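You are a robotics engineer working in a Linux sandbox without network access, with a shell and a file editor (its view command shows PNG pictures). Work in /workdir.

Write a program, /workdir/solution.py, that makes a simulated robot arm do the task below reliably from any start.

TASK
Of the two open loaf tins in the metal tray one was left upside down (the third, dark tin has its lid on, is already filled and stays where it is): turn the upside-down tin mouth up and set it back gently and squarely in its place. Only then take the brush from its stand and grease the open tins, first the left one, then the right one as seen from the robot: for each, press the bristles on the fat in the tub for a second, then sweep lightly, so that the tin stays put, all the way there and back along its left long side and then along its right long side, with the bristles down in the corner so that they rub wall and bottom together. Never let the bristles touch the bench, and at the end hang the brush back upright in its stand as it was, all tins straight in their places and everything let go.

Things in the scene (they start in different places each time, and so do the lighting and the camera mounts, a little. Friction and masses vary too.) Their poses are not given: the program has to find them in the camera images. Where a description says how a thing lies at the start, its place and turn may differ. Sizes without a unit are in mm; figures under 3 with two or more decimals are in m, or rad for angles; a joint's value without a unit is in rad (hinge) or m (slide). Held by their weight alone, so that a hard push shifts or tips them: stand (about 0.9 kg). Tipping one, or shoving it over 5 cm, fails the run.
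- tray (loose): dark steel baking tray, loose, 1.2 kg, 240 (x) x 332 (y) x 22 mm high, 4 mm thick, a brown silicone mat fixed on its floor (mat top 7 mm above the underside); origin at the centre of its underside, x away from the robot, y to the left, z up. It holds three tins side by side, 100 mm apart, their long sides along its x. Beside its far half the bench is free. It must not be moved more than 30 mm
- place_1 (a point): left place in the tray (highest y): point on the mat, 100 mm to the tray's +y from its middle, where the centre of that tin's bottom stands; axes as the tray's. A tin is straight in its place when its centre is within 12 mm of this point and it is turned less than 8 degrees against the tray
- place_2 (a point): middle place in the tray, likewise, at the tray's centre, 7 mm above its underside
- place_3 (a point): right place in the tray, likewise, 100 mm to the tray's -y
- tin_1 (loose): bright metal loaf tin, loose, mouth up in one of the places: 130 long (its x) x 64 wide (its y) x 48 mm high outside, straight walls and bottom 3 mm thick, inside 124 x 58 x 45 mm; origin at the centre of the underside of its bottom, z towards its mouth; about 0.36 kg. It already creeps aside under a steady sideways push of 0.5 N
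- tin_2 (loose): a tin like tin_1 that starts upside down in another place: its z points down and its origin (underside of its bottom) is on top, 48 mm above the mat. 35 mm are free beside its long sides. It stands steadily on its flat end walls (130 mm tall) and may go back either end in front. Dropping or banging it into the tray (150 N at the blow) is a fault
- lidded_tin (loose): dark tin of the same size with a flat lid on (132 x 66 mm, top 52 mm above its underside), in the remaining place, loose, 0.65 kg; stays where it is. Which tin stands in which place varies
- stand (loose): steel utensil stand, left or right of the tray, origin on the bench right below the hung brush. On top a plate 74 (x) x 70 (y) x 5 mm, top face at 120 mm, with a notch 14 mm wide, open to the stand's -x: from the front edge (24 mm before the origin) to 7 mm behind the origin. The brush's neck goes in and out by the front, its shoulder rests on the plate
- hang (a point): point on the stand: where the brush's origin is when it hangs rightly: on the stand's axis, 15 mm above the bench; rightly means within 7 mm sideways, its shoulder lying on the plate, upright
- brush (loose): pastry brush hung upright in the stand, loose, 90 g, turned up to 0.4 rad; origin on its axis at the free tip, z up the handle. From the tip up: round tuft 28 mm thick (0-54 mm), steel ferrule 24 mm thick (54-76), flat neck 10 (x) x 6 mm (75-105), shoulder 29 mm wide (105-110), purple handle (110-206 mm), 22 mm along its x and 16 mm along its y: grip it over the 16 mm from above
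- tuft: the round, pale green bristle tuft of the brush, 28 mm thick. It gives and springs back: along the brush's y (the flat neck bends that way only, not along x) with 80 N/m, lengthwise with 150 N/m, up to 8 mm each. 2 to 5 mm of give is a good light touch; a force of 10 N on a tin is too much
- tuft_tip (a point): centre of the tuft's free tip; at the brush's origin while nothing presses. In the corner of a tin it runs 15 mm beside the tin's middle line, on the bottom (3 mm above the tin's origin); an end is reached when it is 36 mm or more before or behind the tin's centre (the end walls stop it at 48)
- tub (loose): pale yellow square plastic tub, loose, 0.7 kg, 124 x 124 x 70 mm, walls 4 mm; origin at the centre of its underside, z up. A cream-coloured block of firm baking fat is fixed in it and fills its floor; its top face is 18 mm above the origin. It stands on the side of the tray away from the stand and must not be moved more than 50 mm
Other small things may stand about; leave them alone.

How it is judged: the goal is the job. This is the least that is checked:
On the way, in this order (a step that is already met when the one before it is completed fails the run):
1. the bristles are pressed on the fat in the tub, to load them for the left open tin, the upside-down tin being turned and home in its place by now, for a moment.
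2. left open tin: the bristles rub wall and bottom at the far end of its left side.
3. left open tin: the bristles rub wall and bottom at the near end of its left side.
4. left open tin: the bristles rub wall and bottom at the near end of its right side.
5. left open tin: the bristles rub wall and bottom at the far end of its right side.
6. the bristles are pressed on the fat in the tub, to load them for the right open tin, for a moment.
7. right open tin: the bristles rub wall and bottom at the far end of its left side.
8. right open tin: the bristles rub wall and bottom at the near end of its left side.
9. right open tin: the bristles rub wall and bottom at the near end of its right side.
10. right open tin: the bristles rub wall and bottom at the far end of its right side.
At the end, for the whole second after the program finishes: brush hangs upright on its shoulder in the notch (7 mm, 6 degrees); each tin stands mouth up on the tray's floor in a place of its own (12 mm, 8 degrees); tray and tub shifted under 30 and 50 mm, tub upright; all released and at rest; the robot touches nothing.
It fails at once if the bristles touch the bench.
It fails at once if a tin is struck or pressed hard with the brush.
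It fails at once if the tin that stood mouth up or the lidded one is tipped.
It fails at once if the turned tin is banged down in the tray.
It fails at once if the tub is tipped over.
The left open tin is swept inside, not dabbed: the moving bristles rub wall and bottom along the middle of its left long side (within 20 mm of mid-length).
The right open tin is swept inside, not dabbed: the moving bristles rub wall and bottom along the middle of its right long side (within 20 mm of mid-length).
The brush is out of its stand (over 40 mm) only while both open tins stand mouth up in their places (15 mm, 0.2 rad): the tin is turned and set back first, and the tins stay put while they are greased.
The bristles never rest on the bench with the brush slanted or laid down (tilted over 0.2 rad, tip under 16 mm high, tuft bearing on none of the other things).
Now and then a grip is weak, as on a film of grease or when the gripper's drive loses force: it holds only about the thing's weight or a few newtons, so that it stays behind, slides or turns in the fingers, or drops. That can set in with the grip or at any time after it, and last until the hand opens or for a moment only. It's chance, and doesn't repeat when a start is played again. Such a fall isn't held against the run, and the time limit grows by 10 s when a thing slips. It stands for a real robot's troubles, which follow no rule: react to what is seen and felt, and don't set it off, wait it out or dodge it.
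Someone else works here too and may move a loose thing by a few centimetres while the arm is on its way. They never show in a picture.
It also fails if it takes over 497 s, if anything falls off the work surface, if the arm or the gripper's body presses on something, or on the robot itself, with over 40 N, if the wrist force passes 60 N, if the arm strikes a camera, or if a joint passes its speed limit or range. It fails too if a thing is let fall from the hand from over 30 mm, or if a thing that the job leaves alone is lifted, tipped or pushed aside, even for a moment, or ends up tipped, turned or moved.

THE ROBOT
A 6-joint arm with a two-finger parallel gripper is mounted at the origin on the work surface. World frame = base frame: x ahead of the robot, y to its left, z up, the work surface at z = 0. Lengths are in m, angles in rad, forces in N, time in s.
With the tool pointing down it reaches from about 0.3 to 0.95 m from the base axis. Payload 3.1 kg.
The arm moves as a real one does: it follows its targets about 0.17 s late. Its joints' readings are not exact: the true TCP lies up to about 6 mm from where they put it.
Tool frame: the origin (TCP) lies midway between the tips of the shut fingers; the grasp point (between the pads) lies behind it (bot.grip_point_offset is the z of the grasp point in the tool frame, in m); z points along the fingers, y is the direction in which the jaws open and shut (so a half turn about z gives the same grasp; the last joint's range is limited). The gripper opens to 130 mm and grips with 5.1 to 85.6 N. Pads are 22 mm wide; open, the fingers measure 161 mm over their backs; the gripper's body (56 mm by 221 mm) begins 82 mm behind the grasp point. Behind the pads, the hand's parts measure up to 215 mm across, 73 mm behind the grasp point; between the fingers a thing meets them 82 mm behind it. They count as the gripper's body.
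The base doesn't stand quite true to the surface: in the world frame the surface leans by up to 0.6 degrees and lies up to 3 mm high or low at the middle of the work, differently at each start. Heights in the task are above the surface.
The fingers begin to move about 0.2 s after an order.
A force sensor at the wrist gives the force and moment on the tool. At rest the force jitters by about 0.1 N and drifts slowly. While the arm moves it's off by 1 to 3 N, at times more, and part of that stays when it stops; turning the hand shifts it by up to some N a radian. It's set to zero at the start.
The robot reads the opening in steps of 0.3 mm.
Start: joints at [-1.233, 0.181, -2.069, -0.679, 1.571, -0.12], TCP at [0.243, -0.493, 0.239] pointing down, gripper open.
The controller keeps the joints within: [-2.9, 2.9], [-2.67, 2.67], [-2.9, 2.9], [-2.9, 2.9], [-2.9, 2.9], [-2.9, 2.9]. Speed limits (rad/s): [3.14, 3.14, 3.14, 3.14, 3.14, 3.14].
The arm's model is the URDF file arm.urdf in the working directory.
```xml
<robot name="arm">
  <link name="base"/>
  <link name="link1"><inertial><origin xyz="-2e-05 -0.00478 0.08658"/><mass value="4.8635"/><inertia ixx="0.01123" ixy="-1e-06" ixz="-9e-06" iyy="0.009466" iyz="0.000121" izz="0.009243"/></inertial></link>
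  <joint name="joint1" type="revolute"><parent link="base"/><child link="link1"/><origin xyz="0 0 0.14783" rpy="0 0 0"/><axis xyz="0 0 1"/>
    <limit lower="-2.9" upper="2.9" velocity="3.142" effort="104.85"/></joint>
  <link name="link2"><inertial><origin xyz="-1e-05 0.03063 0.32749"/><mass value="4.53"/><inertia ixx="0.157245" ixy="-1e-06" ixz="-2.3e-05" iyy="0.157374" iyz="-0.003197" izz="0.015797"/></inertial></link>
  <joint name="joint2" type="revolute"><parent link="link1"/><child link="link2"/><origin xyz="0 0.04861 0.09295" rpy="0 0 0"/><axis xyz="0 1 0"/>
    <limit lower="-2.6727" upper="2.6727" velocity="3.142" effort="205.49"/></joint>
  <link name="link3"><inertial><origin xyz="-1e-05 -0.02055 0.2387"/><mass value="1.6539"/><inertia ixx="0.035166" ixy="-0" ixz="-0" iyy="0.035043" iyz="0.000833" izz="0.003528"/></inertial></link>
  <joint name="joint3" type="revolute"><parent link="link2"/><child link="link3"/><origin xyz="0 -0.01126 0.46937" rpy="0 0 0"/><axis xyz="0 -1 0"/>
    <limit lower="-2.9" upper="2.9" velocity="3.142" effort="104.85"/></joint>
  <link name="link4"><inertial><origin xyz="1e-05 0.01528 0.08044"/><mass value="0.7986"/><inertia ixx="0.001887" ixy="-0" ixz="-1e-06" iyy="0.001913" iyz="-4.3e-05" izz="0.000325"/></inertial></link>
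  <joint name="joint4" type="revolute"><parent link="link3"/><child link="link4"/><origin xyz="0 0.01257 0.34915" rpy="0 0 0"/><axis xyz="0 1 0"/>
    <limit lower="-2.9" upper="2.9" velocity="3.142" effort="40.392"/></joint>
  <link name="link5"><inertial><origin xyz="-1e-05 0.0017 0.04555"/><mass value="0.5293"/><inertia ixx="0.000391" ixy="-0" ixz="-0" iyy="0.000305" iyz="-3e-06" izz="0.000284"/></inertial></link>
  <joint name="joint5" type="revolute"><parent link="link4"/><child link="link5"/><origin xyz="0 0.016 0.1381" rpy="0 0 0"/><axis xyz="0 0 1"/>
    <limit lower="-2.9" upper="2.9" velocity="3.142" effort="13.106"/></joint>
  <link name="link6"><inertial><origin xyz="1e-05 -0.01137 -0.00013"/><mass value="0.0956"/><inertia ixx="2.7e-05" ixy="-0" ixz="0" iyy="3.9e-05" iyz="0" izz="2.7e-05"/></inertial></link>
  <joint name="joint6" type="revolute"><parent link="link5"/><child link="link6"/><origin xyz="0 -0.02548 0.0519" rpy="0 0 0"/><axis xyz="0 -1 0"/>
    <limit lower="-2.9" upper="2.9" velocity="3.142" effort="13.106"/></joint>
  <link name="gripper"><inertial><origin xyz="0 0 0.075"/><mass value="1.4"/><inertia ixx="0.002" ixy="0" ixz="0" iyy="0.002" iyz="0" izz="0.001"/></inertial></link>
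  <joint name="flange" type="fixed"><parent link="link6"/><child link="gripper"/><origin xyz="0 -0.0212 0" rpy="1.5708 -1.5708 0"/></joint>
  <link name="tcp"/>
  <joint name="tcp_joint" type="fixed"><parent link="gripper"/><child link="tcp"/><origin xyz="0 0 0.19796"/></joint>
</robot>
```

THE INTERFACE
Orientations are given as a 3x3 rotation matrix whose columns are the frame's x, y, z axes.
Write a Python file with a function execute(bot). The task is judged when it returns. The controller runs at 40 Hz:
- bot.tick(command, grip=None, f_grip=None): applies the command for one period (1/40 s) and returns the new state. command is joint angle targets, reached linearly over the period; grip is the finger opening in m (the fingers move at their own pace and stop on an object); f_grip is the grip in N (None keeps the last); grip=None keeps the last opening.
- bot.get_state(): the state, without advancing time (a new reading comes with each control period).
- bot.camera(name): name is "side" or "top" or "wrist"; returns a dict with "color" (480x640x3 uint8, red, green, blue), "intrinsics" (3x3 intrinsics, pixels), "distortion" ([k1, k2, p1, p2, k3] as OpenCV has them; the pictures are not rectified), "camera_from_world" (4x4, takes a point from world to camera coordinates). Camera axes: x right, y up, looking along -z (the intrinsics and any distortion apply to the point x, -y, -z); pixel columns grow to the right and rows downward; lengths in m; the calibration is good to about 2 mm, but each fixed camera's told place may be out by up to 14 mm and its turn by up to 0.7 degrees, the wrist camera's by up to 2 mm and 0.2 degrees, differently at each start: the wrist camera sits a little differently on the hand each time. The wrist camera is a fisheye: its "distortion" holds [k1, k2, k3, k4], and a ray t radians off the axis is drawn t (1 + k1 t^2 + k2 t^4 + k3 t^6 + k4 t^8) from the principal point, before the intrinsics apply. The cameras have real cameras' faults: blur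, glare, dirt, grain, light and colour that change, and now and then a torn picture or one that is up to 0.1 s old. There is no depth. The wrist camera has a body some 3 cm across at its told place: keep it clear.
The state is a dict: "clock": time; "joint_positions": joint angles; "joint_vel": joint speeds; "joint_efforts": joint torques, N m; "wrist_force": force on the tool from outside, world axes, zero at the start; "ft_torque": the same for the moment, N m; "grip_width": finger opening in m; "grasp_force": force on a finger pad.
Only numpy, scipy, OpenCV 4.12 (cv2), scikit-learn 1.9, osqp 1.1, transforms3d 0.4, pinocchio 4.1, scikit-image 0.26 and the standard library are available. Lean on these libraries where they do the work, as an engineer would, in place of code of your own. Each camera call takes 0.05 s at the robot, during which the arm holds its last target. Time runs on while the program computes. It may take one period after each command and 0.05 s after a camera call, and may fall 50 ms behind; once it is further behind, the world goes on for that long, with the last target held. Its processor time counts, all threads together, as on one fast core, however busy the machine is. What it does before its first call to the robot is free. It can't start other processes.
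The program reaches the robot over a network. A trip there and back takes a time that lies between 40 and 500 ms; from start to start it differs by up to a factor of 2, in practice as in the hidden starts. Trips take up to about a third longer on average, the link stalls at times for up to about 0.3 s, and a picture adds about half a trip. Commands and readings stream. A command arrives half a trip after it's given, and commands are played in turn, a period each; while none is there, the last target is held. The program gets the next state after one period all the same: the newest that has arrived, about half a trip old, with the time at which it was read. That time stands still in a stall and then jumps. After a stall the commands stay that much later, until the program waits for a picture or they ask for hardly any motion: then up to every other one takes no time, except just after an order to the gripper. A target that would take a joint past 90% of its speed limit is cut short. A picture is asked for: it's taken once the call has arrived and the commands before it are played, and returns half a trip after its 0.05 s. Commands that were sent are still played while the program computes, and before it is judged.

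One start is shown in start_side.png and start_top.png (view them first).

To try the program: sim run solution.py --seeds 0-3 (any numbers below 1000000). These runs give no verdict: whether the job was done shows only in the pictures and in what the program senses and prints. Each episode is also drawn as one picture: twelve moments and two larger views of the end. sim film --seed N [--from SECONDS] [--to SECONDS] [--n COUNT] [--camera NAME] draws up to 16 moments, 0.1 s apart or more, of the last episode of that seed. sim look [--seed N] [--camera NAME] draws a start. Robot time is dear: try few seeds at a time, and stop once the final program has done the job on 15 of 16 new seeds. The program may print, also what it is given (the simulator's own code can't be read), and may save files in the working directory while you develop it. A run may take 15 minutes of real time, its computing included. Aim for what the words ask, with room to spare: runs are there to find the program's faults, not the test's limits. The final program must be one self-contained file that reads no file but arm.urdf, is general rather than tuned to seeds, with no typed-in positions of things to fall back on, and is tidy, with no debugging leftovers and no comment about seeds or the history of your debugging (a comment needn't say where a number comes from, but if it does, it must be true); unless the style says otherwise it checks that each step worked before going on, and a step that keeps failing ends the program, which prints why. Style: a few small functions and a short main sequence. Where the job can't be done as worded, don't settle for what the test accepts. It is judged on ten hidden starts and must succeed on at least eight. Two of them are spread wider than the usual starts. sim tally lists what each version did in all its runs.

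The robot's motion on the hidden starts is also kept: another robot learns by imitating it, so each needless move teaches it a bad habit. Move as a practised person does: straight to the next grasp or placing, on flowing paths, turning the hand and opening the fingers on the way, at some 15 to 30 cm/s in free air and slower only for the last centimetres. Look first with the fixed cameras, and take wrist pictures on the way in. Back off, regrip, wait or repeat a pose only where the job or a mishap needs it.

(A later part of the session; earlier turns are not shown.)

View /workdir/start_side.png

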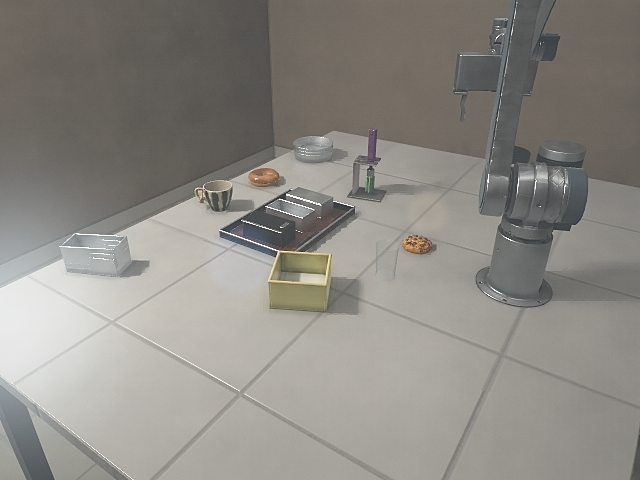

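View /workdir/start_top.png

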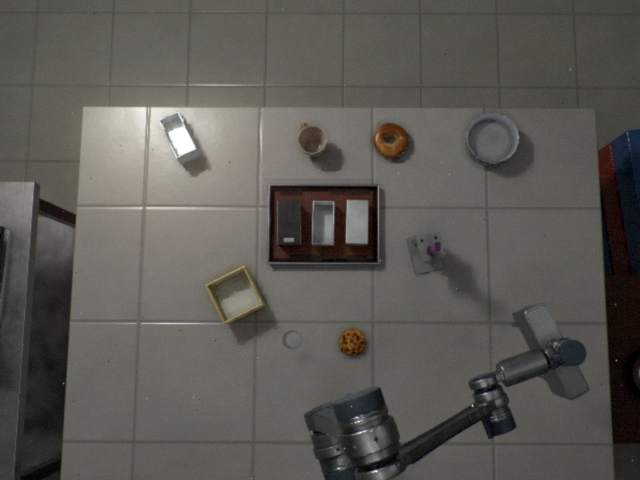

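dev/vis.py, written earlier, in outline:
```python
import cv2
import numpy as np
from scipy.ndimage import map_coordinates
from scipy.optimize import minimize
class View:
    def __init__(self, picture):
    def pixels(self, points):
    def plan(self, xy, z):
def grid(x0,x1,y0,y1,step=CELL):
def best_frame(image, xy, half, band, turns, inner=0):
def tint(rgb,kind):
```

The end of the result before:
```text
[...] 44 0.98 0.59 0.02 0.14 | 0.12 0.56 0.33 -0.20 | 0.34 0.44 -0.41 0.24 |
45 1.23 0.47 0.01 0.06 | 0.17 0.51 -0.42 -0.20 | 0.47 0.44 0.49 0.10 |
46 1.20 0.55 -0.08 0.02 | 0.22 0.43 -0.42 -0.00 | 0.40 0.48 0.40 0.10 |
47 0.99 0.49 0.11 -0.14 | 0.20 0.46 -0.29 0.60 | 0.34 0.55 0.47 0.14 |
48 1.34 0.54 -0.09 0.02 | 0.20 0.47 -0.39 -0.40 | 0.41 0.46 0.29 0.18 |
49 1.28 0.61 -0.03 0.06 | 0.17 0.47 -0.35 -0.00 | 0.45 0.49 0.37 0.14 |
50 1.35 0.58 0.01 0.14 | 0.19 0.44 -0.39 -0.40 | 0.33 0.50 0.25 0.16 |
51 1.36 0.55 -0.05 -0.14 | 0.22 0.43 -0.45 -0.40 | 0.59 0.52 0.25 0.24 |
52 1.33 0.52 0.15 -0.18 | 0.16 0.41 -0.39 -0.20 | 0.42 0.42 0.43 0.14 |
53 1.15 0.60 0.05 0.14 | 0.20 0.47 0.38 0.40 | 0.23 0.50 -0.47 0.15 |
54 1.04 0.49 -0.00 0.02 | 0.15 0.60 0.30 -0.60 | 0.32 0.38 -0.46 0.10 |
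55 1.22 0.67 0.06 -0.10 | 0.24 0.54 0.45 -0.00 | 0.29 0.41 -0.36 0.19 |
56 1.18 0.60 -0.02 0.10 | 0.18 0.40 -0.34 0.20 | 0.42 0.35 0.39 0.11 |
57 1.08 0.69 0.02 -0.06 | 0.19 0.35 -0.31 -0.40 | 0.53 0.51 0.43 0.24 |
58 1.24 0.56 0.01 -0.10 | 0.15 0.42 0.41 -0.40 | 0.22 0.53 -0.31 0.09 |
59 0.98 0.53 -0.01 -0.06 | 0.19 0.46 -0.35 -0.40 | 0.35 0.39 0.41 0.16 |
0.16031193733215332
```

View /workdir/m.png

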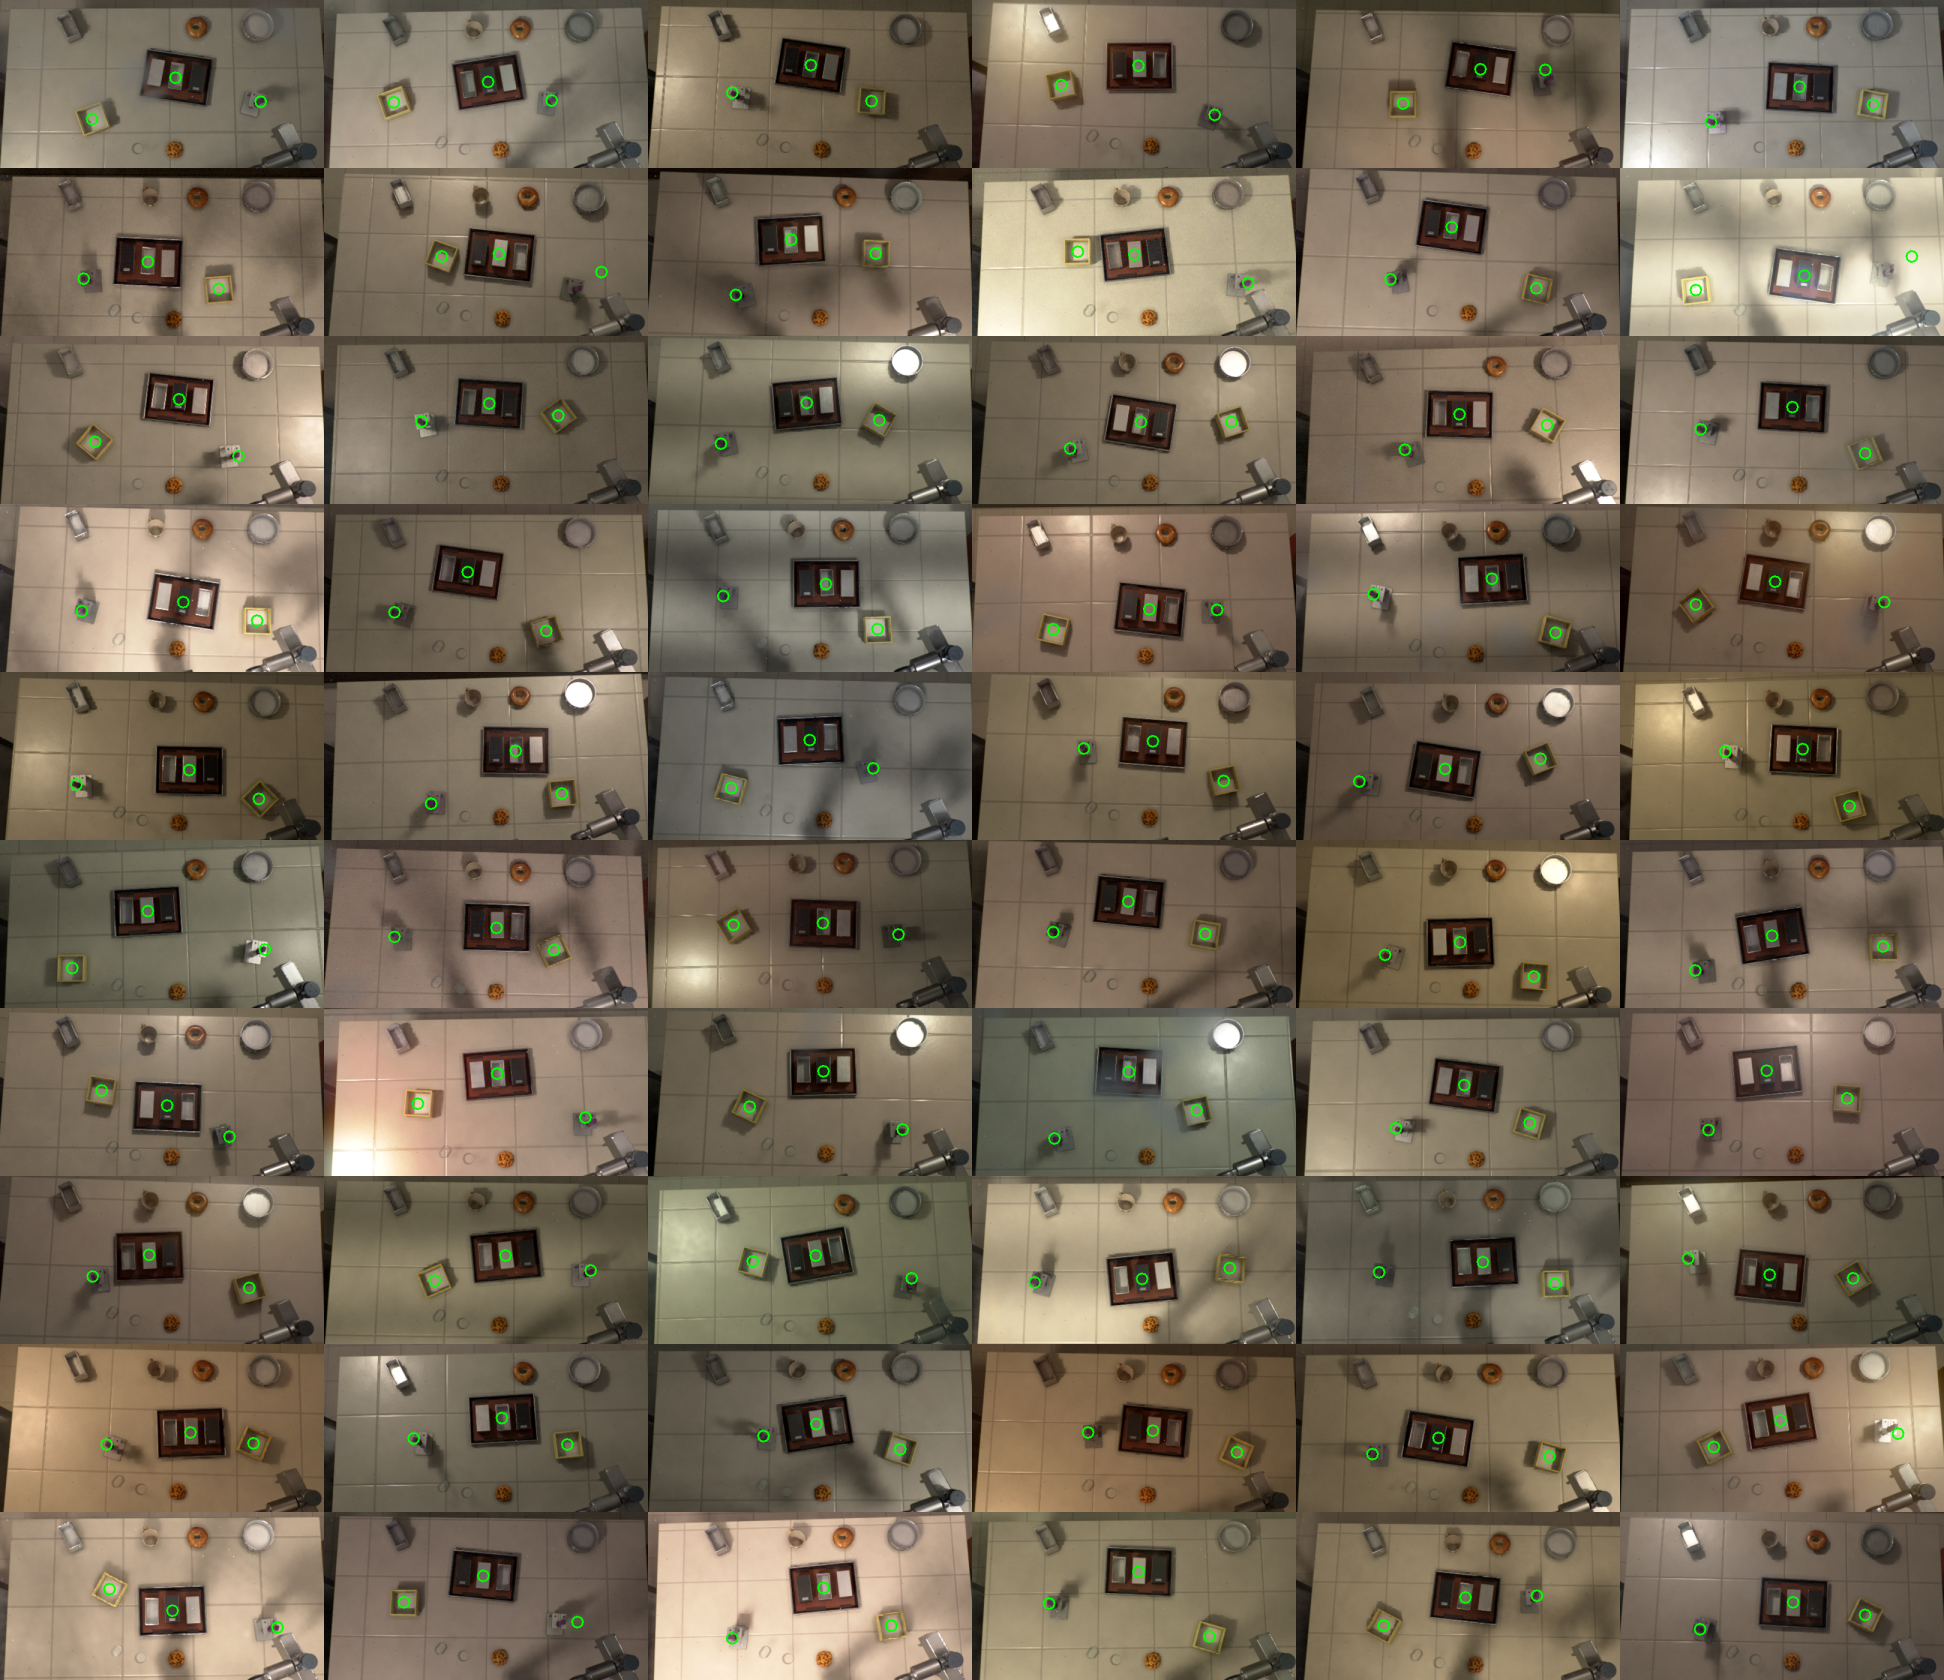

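```bash
cd /workdir; cat > dev/t2.py <<'E'
import sys,pickle,time; sys.path.insert(0,'dev')
from vis import *
log,pics=pickle.load(open('data/probe0.pk','rb'))
R=[];T=[]
for s in range(60):
    v=[View({**pics[i][1],'color':cv2.imread(f'looks/{n}_{s}.png')[...,::-1]}) for i,n in enumerate(['top','side'])]
    tray,tub,_=survey(*v)
    xy=grid(.22,.95,-.75,.75)
    p=[np.mean([tint(w.plan(xy,z),'purple') for z in (.14,.17,.2)],axis=0) for w in v]
    sc=cv2.GaussianBlur(p[0],(0,0),2)*(.02+cv2.GaussianBlur(p[1],(0,0),8))
    b=xy[np.unravel_index(sc.argmax(),sc.shape)]
    a=tray[3];Rz=np.array([[np.cos(a),-np.sin(a)],[np.sin(a),np.cos(a)]])
    R.append((s,*((b-tray[1:3])@Rz),*((np.array(tub[1:3])-tray[1:3])@Rz),*b))
    g=grid(-.25,.2,-.45,.45,.002)[::-1,::-1]@Rz.T+tray[1:3]
    T.append(np.clip(v[0].plan(g,.12)[...,::-1]*170,0,255).astype(np.uint8))
R=np.array(R);np.set_printoptions(precision=3,suppress=True)
o=np.argsort(abs(R[:,2]))[:12]
print(R[o]);print(R[np.argsort(abs(R[:,4]))][:10]);print(R.min(0),R.max(0))
cv2.imwrite('m.png',np.vstack([np.hstack([T[j] for j in o[i*3:i*3+3]]) for i in range(4)]))
E
python3 dev/t2.py
```

View /workdir/m.png

```text
[[53.    -0.069  0.143 -0.085  0.339  0.516  0.186]
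 [10.    -0.323  0.21  -0.243 -0.455  0.412  0.342]
 [16.    -0.206  0.228 -0.042 -0.427  0.4    0.278]
 [42.    -0.127  0.243 -0.19  -0.476  0.46   0.35 ]
 [ 8.    -0.266  0.248 -0.109 -0.41   0.348  0.374]
 [50.    -0.041  0.256 -0.194 -0.377  0.508  0.262]
 [52.    -0.137  0.264 -0.01  -0.547  0.428  0.43 ]
 [19.    -0.268  0.268 -0.232 -0.424  0.432  0.45 ]
 [ 1.    -0.159 -0.268 -0.035  0.465  0.456 -0.25 ]
 [40.    -0.265  0.274 -0.155 -0.333  0.376  0.322]
 [ 6.    -0.113  0.274 -0.123 -0.348  0.42   0.398]
 [36.    -0.147 -0.281  0.057  0.324  0.332 -0.25 ]]
[[25.    -0.268  0.391 -0.216 -0.216  0.328  0.294]
 [29.    -0.057  0.353 -0.275 -0.229  0.56   0.298]
 [20.    -0.082  0.474 -0.227 -0.245  0.512  0.442]
 [ 9.    -0.217 -0.481  0.039  0.273  0.384 -0.454]
 [ 7.    -0.134 -0.37  -0.051  0.276  0.368 -0.366]
 [31.    -0.08   0.464 -0.103 -0.279  0.492  0.462]
 [22.    -0.077  0.562 -0.282 -0.286  0.52   0.438]
 [56.    -0.204  0.451 -0.231 -0.298  0.356  0.406]
 [48.    -0.064  0.389 -0.074 -0.299  0.468  0.294]
 [54.    -0.117 -0.454  0.114  0.302  0.38  -0.458]]
[ 0.    -0.367 -0.519 -0.315 -0.547  0.328 -0.458] [59.     0.069  0.562  0.119  0.508  0.576  0.494]
```

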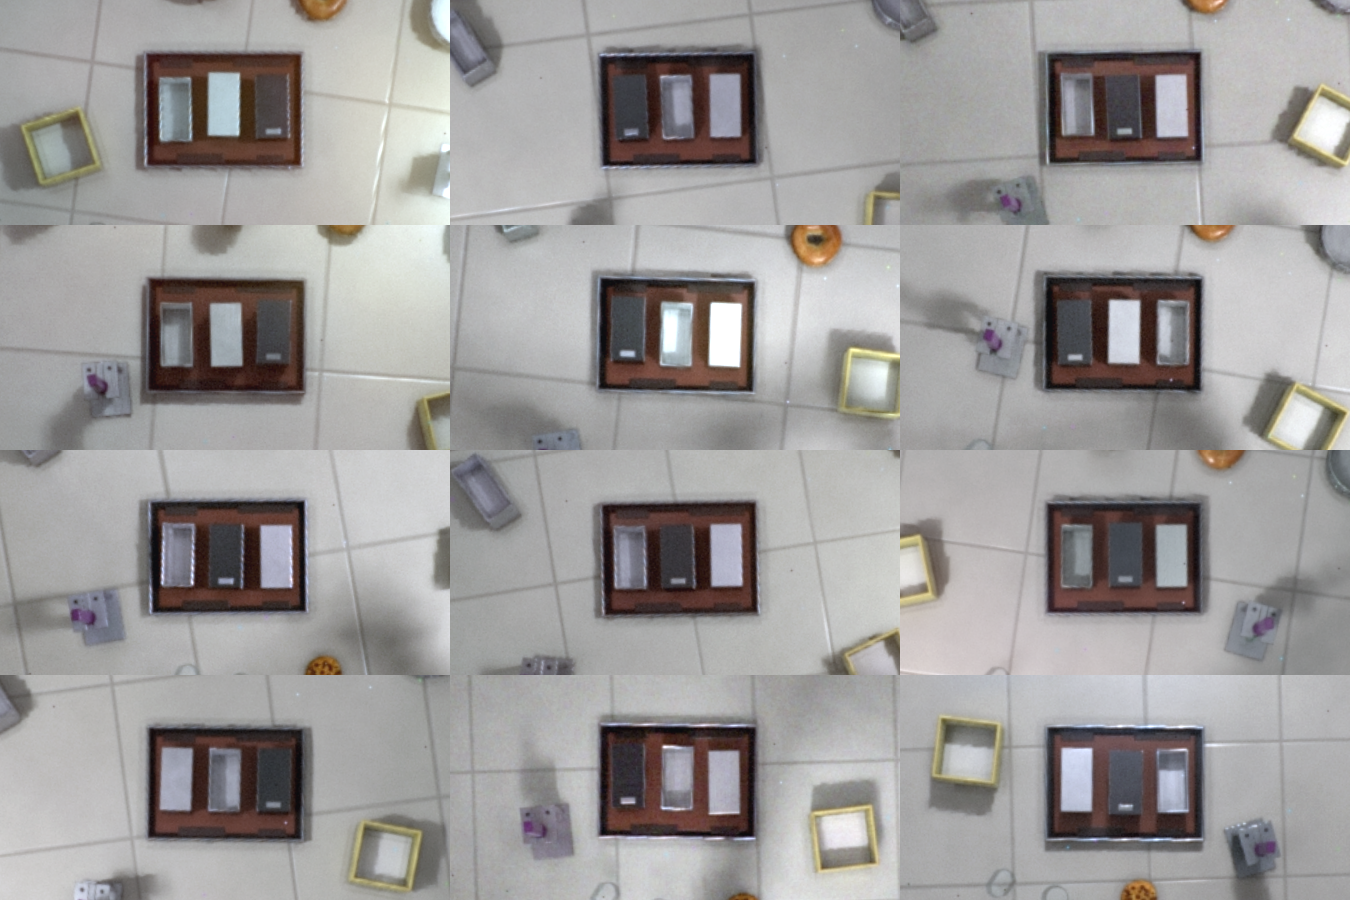

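```bash
cd /workdir; cat > dev/t3.py <<'E'
import sys,pickle,time; sys.path.insert(0,'dev')
from vis import *
log,pics=pickle.load(open('data/probe0.pk','rb'))
W=[View(p[1]) for p in pics if p[0]=='wrist']; S=[View(p[1]) for p in pics if p[0]=='side']
T=[]
for v in (W[1],W[2],W[6],S[0]):
  for z in (.004,.12):
    g=grid(.36,.54,-.36,-.18,.0004)[::-1,::-1]
    im=np.clip(v.plan(g,z)[...,::-1]*150,0,255).astype(np.uint8)
    for k in range(0,450,50): im[k,::3]=255; im[::3,k]=255
    T.append(im)
cv2.imwrite('m.png',np.vstack([np.hstack(T[0::2]),np.hstack(T[1::2])]))
E
python3 dev/t3.py
```

View /workdir/m.png

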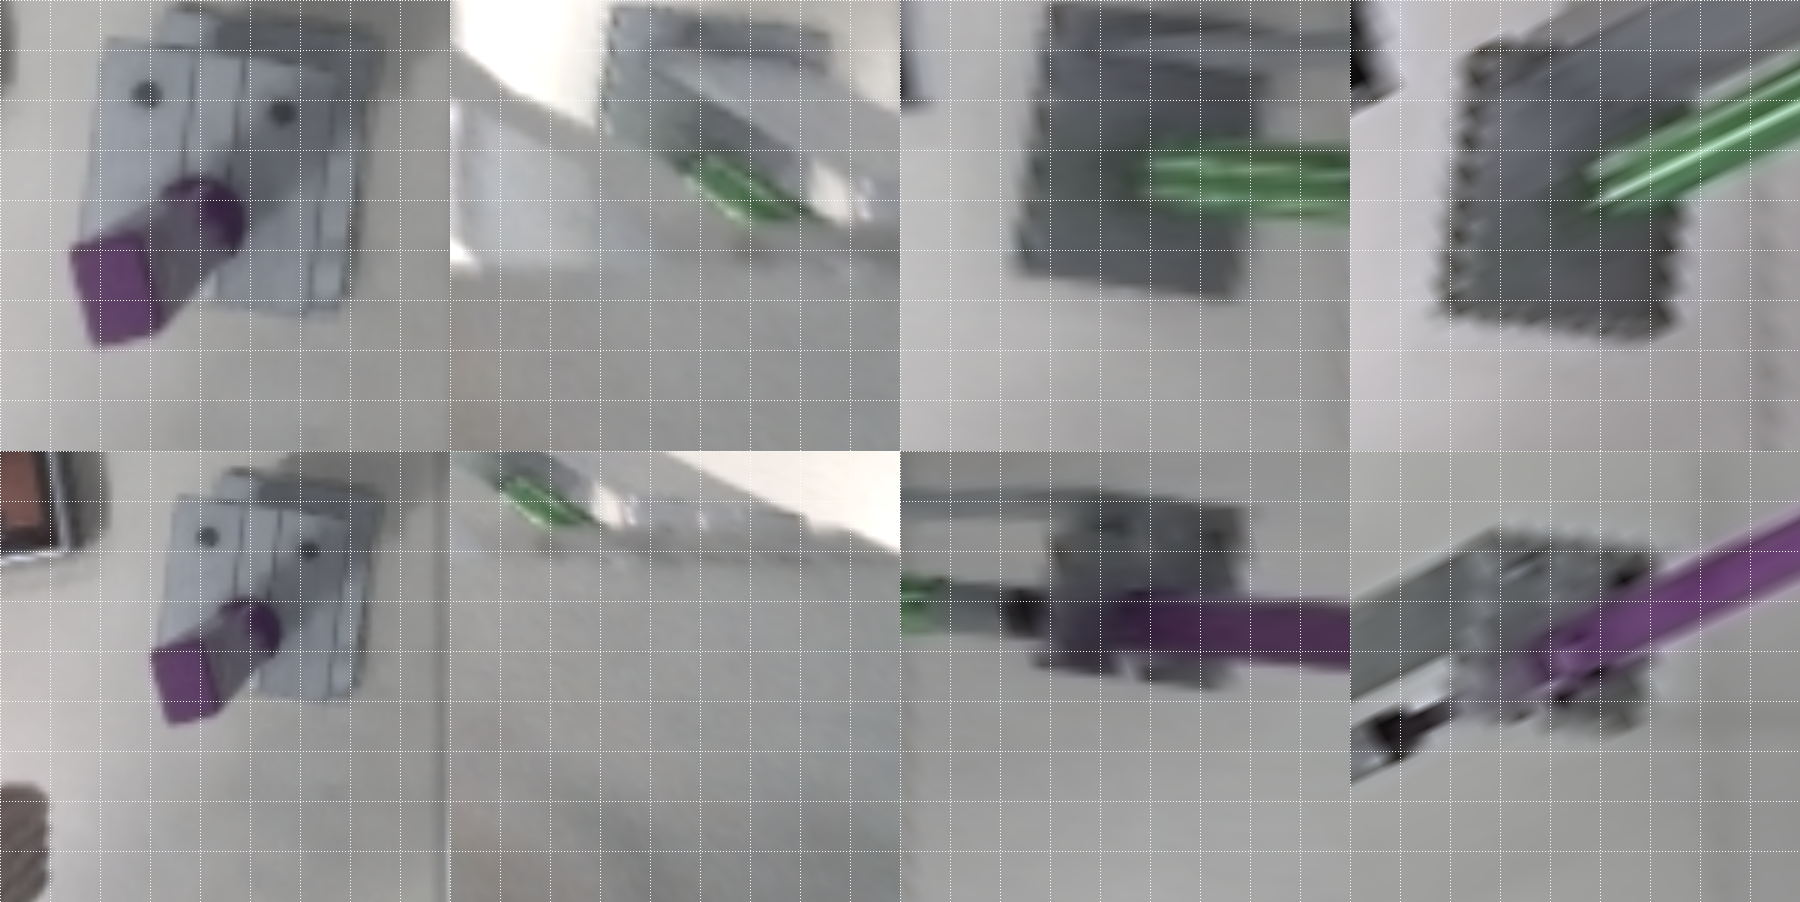

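```bash
cd /workdir; cat > dev/part1.py <<'E'
"""Turn the upside-down loaf tin over, grease both open tins, hang the brush back.

A pose is (x, y, z, yaw, tilt): a place, a turn about the vertical, then a turn about the
pose's own y. For the hand, tilt 0 points down and a positive tilt points back at the robot.
"""
from collections import deque

import cv2
import numpy as np
import pinocchio as pin
from scipy.optimize import minimize

cv2.setNumThreads(1)

DT = 1 / 40
QUARTER = np.pi / 2
MAT = 0.007                         # top of the mat above the tray's underside
LENGTH, WIDTH, HEIGHT, WALL = 0.130, 0.064, 0.048, 0.003    # of a tin
FAT = 0.018                         # top of the fat above the tub's underside
HUNG = 0.015                        # tip of the hung brush above the bench
OVER_BRUSH = 0.25                   # fingertips at this height clear the hung brush
CELL = 0.004                        # grid of the plan views


class Failed(Exception):
    """The job cannot go on."""


class Slipped(Exception):
    """The thing in the hand is no longer held as it was."""


def pose(x=0., y=0., z=0., yaw=0., tilt=0.):
    return np.array([x, y, z, yaw, tilt])


def shifted(p, x=0., y=0., z=0., yaw=0., tilt=0.):
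    """Pose p moved along its own level axes."""
    c, s = np.cos(p[3]), np.sin(p[3])
    return p + pose(c * x - s * y, s * x + c * y, z, yaw, tilt)


def relative(p, origin):
    """The shift that takes origin to p."""
    return shifted(pose(yaw=-origin[3]), *(p - origin)) + pose(yaw=origin[3])


def matrix(p):
    T = np.eye(4)
    T[:3, :3], T[:3, 3] = pin.rpy.rpyToMatrix(0., p[4], p[3]), p[:3]
    return T


def placed(p, points):
    return points @ matrix(p)[:3, :3].T + p[:3]


# ---------------------------------------------------------------- pictures

class View:
    """A picture and its calibration."""

    def __init__(self, picture):
        self.rgb = picture["color"].astype(np.float32)
        self.K, self.k = picture["intrinsics"], np.asarray(picture["distortion"])
        self.from_world = np.diag([1., -1, -1, 1]) @ picture["camera_from_world"]
        self.free = np.ones(self.rgb.shape[:2], np.uint8)
        shade = cv2.GaussianBlur(np.log(self.rgb + 20), (0, 0), 0.6)
        gx, gy = (cv2.Sobel(shade, -1, *order, scale=1 / 8) for order in ((1, 0), (0, 1)))
        self.edges = cv2.merge([cv2.transform(g, np.full((1, 3), 1 / 3)) for g in (gx * gx, gx * gy, gy * gy)])

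    def pixels(self, points):
        T = self.from_world.astype(np.float32)
        x, y, z = np.tensordot(T[:3, :3], np.float32(points), (1, -1)) + T[:3, 3].reshape(3, *[1] * (points.ndim - 1))
        r = np.hypot(x, y) + 1e-9
        if len(self.k) == 4:
            t, radial = np.arctan2(r, z), self.k
        else:
            t, radial = np.minimum(r / z, 0.9), self.k[[0, 1, 4]]
        scale = t * np.polyval(np.float32([*radial[::-1], 1]), t * t) / r
        (fx, _, cx), (_, fy, cy) = self.K[:2].tolist()
        return np.stack([fx * scale * x + cx, fy * scale * y + cy], axis=-1)

    def hide(self, points):
        """Ignore what lies behind the hull of these points."""
        hull = cv2.convexHull(self.pixels(points).round().astype(np.int32))
        cv2.fillConvexPoly(self.free, hull, 0)

    def sample(self, image, points):
        return cv2.remap(image, self.pixels(points), None, cv2.INTER_LINEAR)

    def plan(self, xy, z):
        """Log colours of the places xy at height z, the prevailing colour taken for white."""
        rgb = np.log(self.sample(self.rgb, np.dstack([xy, np.full(xy.shape[:2], z)])) + 8)
        return rgb - np.median(rgb[::4, ::4], axis=(0, 1))


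def tint(rgb, name):
    r, g, b = np.moveaxis(rgb, -1, 0)
    amount = {"yellow": np.minimum(r, g) - b - abs(r - g),
              "purple": np.minimum(r, b) - g,
              "green": g - np.maximum(r, b)}[name]
    return np.clip(amount, 0, 0.4)


def grid(x0, x1, y0, y1, step=CELL):
    return np.dstack(np.meshgrid(np.arange(x0, x1, step), np.arange(y0, y1, step), indexing="ij"))


def peak(image, xy):
    i = np.unravel_index(image.argmax(), image.shape)
    return image[i], *xy[i]


def find_frame(image, xy, half_x, half_y, yaws):
    """The pose at which a rectangle's inner border stands out most from its surroundings."""
    band = 0.02
    n = int((np.hypot(half_x, half_y) + band) / CELL) + 2
    x, y = np.mgrid[-n:n + 1, -n:n + 1] * CELL
    found = []
    for yaw in yaws:
        c, s = np.cos(yaw), np.sin(yaw)
        d = np.maximum(abs(c * x + s * y) - half_x, abs(c * y - s * x) - half_y)
        inside, outside = (d < 0) & (d > -band), (d > 0) & (d < band)
        kernel = np.float32(inside / inside.sum() - outside / outside.sum())
        found.append((*peak(cv2.filter2D(image, -1, kernel), xy), 0, yaw))
    return pose(*max(found)[1:])


def line(a, b, step=0.004):
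    """An edge, as rows of a point and a second point just further along."""
    a, b = np.array(a), np.array(b)
    length = np.linalg.norm(b - a)
    n = max(round(length / step), 2)
    points = a + np.outer((np.arange(n) + 0.5) / n, b - a)
    return np.stack([points, points + 0.001 * (b - a) / length], axis=1)


def rectangle(half_x, half_y, z, x=0., y=0., step=0.004):
    corners = [(x + i * half_x, y + j * half_y, z) for i, j in ((1, 1), (1, -1), (-1, -1), (-1, 1))]
    return np.vstack([line(corners[i - 1], corners[i], step) for i in range(4)])


def ring(radius, z, x=0., y=0., n=16):
    angle = np.linspace(0, 2 * np.pi, n, endpoint=False)[:, None] + [0, 0.1]
    return np.dstack([x + radius * np.cos(angle), y + radius * np.sin(angle), np.full((n, 2), z)])


def edge_support(view, edges, model, p, offsets=np.zeros((1, 3))):
    """How clearly (0 to 1) each model point lies on an edge of its direction, for each offset of p."""
    points = placed(p, model)
    tx, ty = np.diff(view.pixels(points), axis=1)[:, 0].T
    xx, xy, yy = cv2.split(view.sample(edges, points[:, 0] + offsets[:, None]))
    along = (xx * tx * tx + 2 * xy * tx * ty + yy * ty * ty) / (tx * tx + ty * ty + 1e-9)
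    strength = np.maximum(np.sqrt(abs(xx + yy - along)) - np.sqrt(abs(along)), 0)
    return strength / (strength + 0.05)


def fit(view, model, guess, reach, turn, rise=0.):
    """Lay a model's edges on the picture's; returns the pose and its support (0 to 1).

    The search covers +-reach sideways, +-turn in yaw and about +-rise in height.
    """
    pixel = np.linalg.norm(view.from_world[:3] @ [*placed(guess, model[:, 0]).mean(0), 1]) / view.K[0, 0]
    radius = np.hypot(*model[:, 0, :2].T).max()
    edges = view.edges * view.free[..., None]
    step = 1.5 * pixel

    def steps(span, size):
        return np.arange(-int(span / size), int(span / size) + 1) * size

    offsets = np.stack(np.meshgrid(steps(reach, step), steps(reach, step), 0), axis=-1).reshape(-1, 3)
    soft, sparse = cv2.GaussianBlur(edges, (0, 0), 0.8), model[::len(model) // 100 + 1]
    starts = []
    for yaw in steps(turn, step / radius):
        support = edge_support(view, soft, sparse, guess + pose(yaw=yaw), offsets).mean(axis=1)
        starts.append((support.max(), *offsets[support.argmax()], yaw))
    start = guess + pose(*max(starts)[1:])

    model = model[view.sample(np.float32(view.free), placed(start, model)).min(axis=1) > 0.99]
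    if len(model) < 8:
        return start, 0.
    unit = pose(pixel, pixel, rise / 3, min(turn, pixel / radius))[:4]

    def cost(u):
        return 0.001 * u[2] ** 2 - edge_support(view, edges, model, start + pose(*u * unit)).mean()

    best = minimize(cost, np.zeros(4), method="Nelder-Mead", options=dict(
        initial_simplex=np.vstack([np.zeros(4), np.eye(4)]) - 0.2, xatol=0.03, fatol=1e-3, maxfev=160))
    return start + pose(*best.x * unit), -best.fun


TIN_TOP = rectangle(LENGTH / 2, WIDTH / 2, HEIGHT)
TIN_MOUTH = rectangle(LENGTH / 2 - WALL, WIDTH / 2 - WALL, HEIGHT)
TIN_RIM = np.vstack([TIN_TOP, TIN_MOUTH])
TIN_END = rectangle(HEIGHT / 2, WIDTH / 2, LENGTH, step=0.002)
TRAY_RIM = np.vstack([rectangle(0.120 - d, 0.166 - d, 0.022, step=0.01) for d in (0, 0.004)])
TRAY = np.vstack([TRAY_RIM] + [rectangle(LENGTH / 2, WIDTH / 2, MAT + HEIGHT, y=y, step=0.01) for y in (-0.1, 0, 0.1)])
TUB_RIM = np.vstack([rectangle(half, half, 0.070, step=0.008) for half in (0.062, 0.058)])
HANDLE_TOP = rectangle(0.011, 0.008, HUNG + 0.206, step=0.001)
STAND = np.vstack([rectangle(0.037, 0.035, 0.120, x=0.013, step=0.003)]
                  + [ring(0.004, 0.120, 0.036, y, 8) for y in (-0.02, 0.02)])


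def place_of(tray, index):
    """Place 0, 1, 2 from the left, on the mat."""
    return shifted(tray, y=0.1 * (1 - index), z=MAT)


def top_face(view, tin):
    """Brightness and unevenness of the middle of a lying tin's top."""
    xy = grid(-0.054, 0.055, -0.022, 0.023, 0.002)
    points = placed(tin, np.dstack([xy, np.full(xy.shape[:2], HEIGHT)]))
    seen = view.sample(np.float32(view.free), points) > 0.99
    shade = np.log(view.sample(view.rgb, points).mean(axis=2) + 8)
    smooth = cv2.GaussianBlur(shade, (0, 0), 1)[seen]
    basis = np.column_stack([np.ones(len(smooth)), xy[seen]])
    return np.median(smooth), np.std(smooth - basis @ np.linalg.lstsq(basis, smooth)[0])


def survey(top, side):
    """Rough poses of the tray, the tub and the stand, from the fixed cameras."""
    xy = grid(0.2, 0.9, -0.75, 0.75)
    tray = find_frame(-top.plan(xy, 0.02)[..., 1], xy, 0.120, 0.166, np.arange(-0.6, 0.6, 0.05))
    tray = fit(top, TRAY, tray, 0.01, 0.05)[0]
    from_tray = xy - tray[:2]
    leftward = from_tray @ [-np.sin(tray[3]), np.cos(tray[3])]
    yellow = tint(top.plan(xy, 0.06), "yellow") * (abs(leftward) > 0.1)
    tub = find_frame(yellow, xy, 0.066, 0.066, np.arange(-0.8, 0.8, 0.2))
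    above, aside = (sum(tint(view.plan(xy, z), "purple") for z in (0.14, 0.17, 0.2)) for view in (top, side))
    purple = cv2.GaussianBlur(above, (0, 0), 2) * (0.06 + cv2.GaussianBlur(aside, (0, 0), 6))
    purple *= (leftward * np.sign(relative(tub, tray)[1]) < -0.14) & (np.linalg.norm(from_tray, axis=2) > 0.21)
    return tray, tub, pose(*peak(purple, xy)[1:])
E
cat > dev/t4.py <<'E'
import sys,pickle,time; sys.path.insert(0,'dev')
from part1 import *
np.set_printoptions(precision=4,suppress=True)
log,pics=pickle.load(open('data/probe0.pk','rb'))
for s in range(60):
    v=[View({**pics[i][1],'color':cv2.imread(f'looks/{n}_{s}.png')[...,::-1]}) for i,n in enumerate(['top','side'])]
    t=time.time();tray,tub,st=survey(*v);t=time.time()-t
    F=[fit(v[0],TIN_TOP,place_of(tray,i),.015,.1) for i in range(3)]
    f=np.array([top_face(v[0],p) for p,_ in F]); o=np.argsort(f[:,0]); lid=o[0]; a=sorted(o[1:],key=lambda i:f[i,1])
    print(s,st[:2].round(2),'lid',lid,round(f[o[1],0]-f[lid,0],2),'down',a[0],f[a,1].round(3),(relative(F[a[0]][0],place_of(tray,a[0]))[[0,1,3]]).round(3))
print(t)
W=[View(p[1]) for p in pics if p[0]=='wrist']
tray,tub,st=survey(View(pics[0][1]),View(pics[1][1]));print(tray,tub,st)
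for v in W[1:4]:
    v.free[285:]=0
    t=time.time();tr,q=fit(v,TRAY,tray,.05,.15,.006);print(tr,q,time.time()-t,fit(v,TRAY_RIM,tr,.003,.01,.006))
    for i,m in enumerate((TIN_RIM,TIN_TOP,TIN_TOP)): print('   ',fit(v,m,place_of(tr,i),.015,.1,.006))
print(fit(W[1],STAND,st,.05,.5,.006),fit(W[1],HANDLE_TOP,st,.05,.8,.0))
E
python3 dev/t4.py
```

```text
0 [ 0.45 -0.39] lid 2 0.8 down 0 [0.012 0.077] [ 0.004  0.001 -0.025]
1 [ 0.46 -0.25] lid 1 0.47 down 2 [0.005 0.112] [0.    0.    0.008]
2 [0.5  0.39] lid 0 0.82 down 2 [0.017 0.102] [-0.001  0.    -0.013]
3 [ 0.39 -0.32] lid 0 0.41 down 1 [0.025 0.133] [ 0.001 -0.001  0.001]
4 [ 0.56 -0.38] lid 1 1.01 down 2 [0.015 0.086] [-0.003  0.002  0.007]
5 [0.37 0.37] lid 2 0.8 down 0 [0.015 0.065] [-0.003 -0.001 -0.024]
6 [0.42 0.4 ] lid 0 1.22 down 2 [0.015 0.124] [-0.005  0.001  0.029]
7 [ 0.37 -0.37] lid 0 0.72 down 1 [0.017 0.169] [ 0.003 -0.    -0.012]
8 [0.35 0.37] lid 0 1.06 down 2 [0.012 0.123] [-0.004 -0.003 -0.01 ]
9 [ 0.38 -0.46] lid 2 0.76 down 1 [0.019 0.064] [-0.004 -0.002 -0.022]
10 [0.41 0.33] lid 0 0.78 down 2 [0.013 0.135] [ 0.001 -0.001 -0.007]
11 [ 0.44 -0.45] lid 1 0.32 down 0 [0.014 0.107] [-0.004  0.001 -0.002]
12 [ 0.37 -0.29] lid 1 0.78 down 2 [0.021 0.082] [-0.005 -0.005  0.013]
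13 [0.54 0.35] lid 2 0.64 down 1 [0.018 0.079] [0.005 0.001 0.021]
14 [0.44 0.45] lid 0 0.79 down 2 [0.024 0.204] [ 0.   -0.   -0.02]
15 [0.41 0.33] lid 2 0.81 down 0 [0.006 0.183] [ 0.001 -0.004  0.021]
16 [0.4  0.28] lid 1 0.66 down 2 [0.01  0.102] [-0.002  0.     0.023]
17 [0.5  0.42] lid 1 0.89 down 0 [0.018 0.086] [-0.003 -0.001  0.008]
18 [0.44 0.41] lid 1 1.25 down 0 [0.014 0.152] [ 0.002 -0.     0.015]
19 [0.43 0.45] lid 1 0.8 down 2 [0.008 0.101] [ 0.    -0.001  0.004]
20 [0.51 0.44] lid 0 0.72 down 2 [0.027 0.184] [-0.003 -0.002 -0.008]
21 [ 0.43 -0.33] lid 0 0.46 down 1 [0.017 0.154] [ 0.004 -0.     0.007]
22 [0.52 0.44] lid 2 0.82 down 0 [0.027 0.18 ] [-0.001  0.002 -0.025]
23 [ 0.46 -0.41] lid 1 0.94 down 0 [0.016 0.197] [0.001 0.002 0.001]
24 [0.41 0.43] lid 2 1.38 down 1 [0.025 0.089] [ 0.001  0.002 -0.01 ]
25 [0.32 0.29] lid 0 0.7 down 2 [0.016 0.196] [-0.001  0.001  0.023]
26 [ 0.48 -0.24] lid 1 0.78 down 0 [0.014 0.076] [ 0.001 -0.001 -0.003]
27 [0.58 0.27] lid 1 0.79 down 2 [0.022 0.163] [ 0.005  0.002 -0.013]
28 [0.43 0.48] lid 0 0.84 down 1 [0.006 0.163] [-0.001  0.001  0.017]
29 [0.56 0.3 ] lid 1 0.55 down 0 [0.015 0.101] [-0.005  0.003 -0.001]
30 [ 0.41 -0.41] lid 2 0.77 down 1 [0.007 0.08 ] [-0.002  0.     0.007]
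31 [0.49 0.45] lid 0 0.84 down 1 [0.013 0.089] [ 0.004 -0.001  0.023]
32 [ 0.48 -0.35] lid 0 0.74 down 2 [0.021 0.078] [-0.     0.001  0.004]
33 [0.51 0.41] lid 0 0.88 down 1 [0.013 0.174] [-0.003 -0.    -0.022]
34 [0.4  0.37] lid 2 0.91 down 0 [0.009 0.14 ] [-0.    -0.001 -0.004]
35 [0.33 0.43] lid 2 1.06 down 1 [0.013 0.128] [ 0.003  0.002 -0.017]
36 [ 0.33 -0.25] lid 1 0.78 down 0 [0.009 0.181] [ 0.003 -0.     0.002]
37 [ 0.4  -0.43] lid 2 0.84 down 0 [0.022 0.071] [-0.001  0.     0.009]
38 [ 0.35 -0.37] lid 1 0.55 down 2 [0.018 0.155] [ 0.001 -0.002 -0.019]
39 [0.33 0.4 ] lid 0 0.72 down 2 [0.026 0.181] [-0.003 -0.002  0.02 ]
40 [0.38 0.32] lid 2 0.81 down 0 [0.02  0.082] [ 0.001 -0.    -0.021]
41 [0.38 0.39] lid 1 0.75 down 0 [0.007 0.165] [0.003 0.001 0.027]
42 [0.46 0.35] lid 2 0.51 down 1 [0.015 0.152] [-0.005 -0.002  0.026]
43 [ 0.47 -0.42] lid 2 1.13 down 1 [0.015 0.126] [-0.001  0.     0.022]
44 [ 0.42 -0.41] lid 0 0.57 down 1 [0.017 0.112] [ 0.     0.002 -0.007]
45 [0.44 0.49] lid 1 0.72 down 2 [0.009 0.12 ] [ 0.003 -0.001  0.018]
46 [0.49 0.41] lid 2 1.07 down 1 [0.024 0.066] [-0.002  0.001  0.01 ]
47 [0.56 0.48] lid 1 0.75 down 2 [0.018 0.164] [-0.001 -0.     0.025]
48 [0.47 0.29] lid 2 0.66 down 1 [0.017 0.091] [ 0.002  0.002 -0.023]
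49 [0.49 0.37] lid 2 1.07 down 0 [0.019 0.145] [ 0.    -0.     0.006]
50 [0.51 0.26] lid 0 0.57 down 1 [0.009 0.117] [-0.001 -0.001  0.002]
51 [0.52 0.25] lid 0 0.71 down 1 [0.008 0.095] [-0.    -0.002  0.019]
52 [0.43 0.43] lid 1 0.82 down 2 [0.011 0.093] [-0.005 -0.003 -0.003]
53 [ 0.53 -0.47] lid 2 0.59 down 1 [0.009 0.072] [ 0.004 -0.    -0.013]
54 [ 0.38 -0.46] lid 1 0.92 down 2 [0.021 0.084] [-0.004 -0.001  0.014]
55 [ 0.41 -0.29] lid 0 0.73 down 1 [0.008 0.137] [-0.004 -0.001  0.014]
56 [0.36 0.4 ] lid 0 0.79 down 2 [0.007 0.124] [ 0.004 -0.001  0.003]
57 [0.51 0.43] lid 2 0.74 down 1 [0.005 0.1  ] [-0.002 -0.001 -0.005]
58 [ 0.54 -0.31] lid 0 1.02 down 2 [0.018 0.132] [ 0.004  0.    -0.007]
59 [0.4  0.42] lid 2 0.66 down 1 [0.017 0.141] [-0.004  0.     0.011]
0.15578055381774902
[0.5758 0.0385 0.     0.1387 0.    ] [0.476 0.494 0.    0.4   0.   ] [ 0.456 -0.25   0.     0.     0.   ]
[ 0.5891  0.0135 -0.0014  0.151   0.    ] 0.7352393908555603 0.032265424728393555 (array([ 0.5904,  0.0146, -0.003 ,  0.1464,  0.    ]), np.float64(0.807809364915684))
    (array([0.5695, 0.1062, 0.0072, 0.1326, 0.    ]), np.float64(0.6381473232748531))
    (array([0.5946, 0.0095, 0.0065, 0.1312, 0.    ]), np.float64(0.4440512787187599))
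    (array([ 0.602 , -0.0875,  0.0078,  0.1354,  0.    ]), np.float64(0.8218597476516651))
[ 0.5916  0.0116 -0.0012  0.1448  0.    ] 0.7529564340452893 0.07141304016113281 (array([ 0.5912,  0.0113, -0.0019,  0.1476,  0.    ]), np.float64(0.7722069019256929))
    (array([0.5782, 0.1093, 0.0124, 0.1427, 0.    ]), np.float64(0.7688235151946851))
    (array([0.5937, 0.01  , 0.0141, 0.1129, 0.    ]), np.float64(0.5219623655365889))
    (array([ 0.6046, -0.0869,  0.0075,  0.1425,  0.    ]), np.float64(0.864412575812569))
[0.5912 0.0125 0.0009 0.1409 0.    ] 0.7641081090212746 0.12372159957885742 (array([0.5912, 0.0123, 0.0008, 0.1409, 0.    ]), np.float64(0.8203866664740141))
    (array([0.5779, 0.1079, 0.0133, 0.1375, 0.    ]), np.float64(0.6526848458706462))
    (array([0.5927, 0.013 , 0.009 , 0.1388, 0.    ]), np.float64(0.5104708110007573))
    (array([ 0.6045, -0.0867,  0.0088,  0.1446,  0.    ]), np.float64(0.7648603348179146))
(array([ 0.4676, -0.2785,  0.0016, -0.1584,  0.    ]), np.float64(0.42796332620224037)) (array([ 0.4683, -0.2788,  0.    ,  0.2438,  0.    ]), np.float64(0.653343374448827))
```

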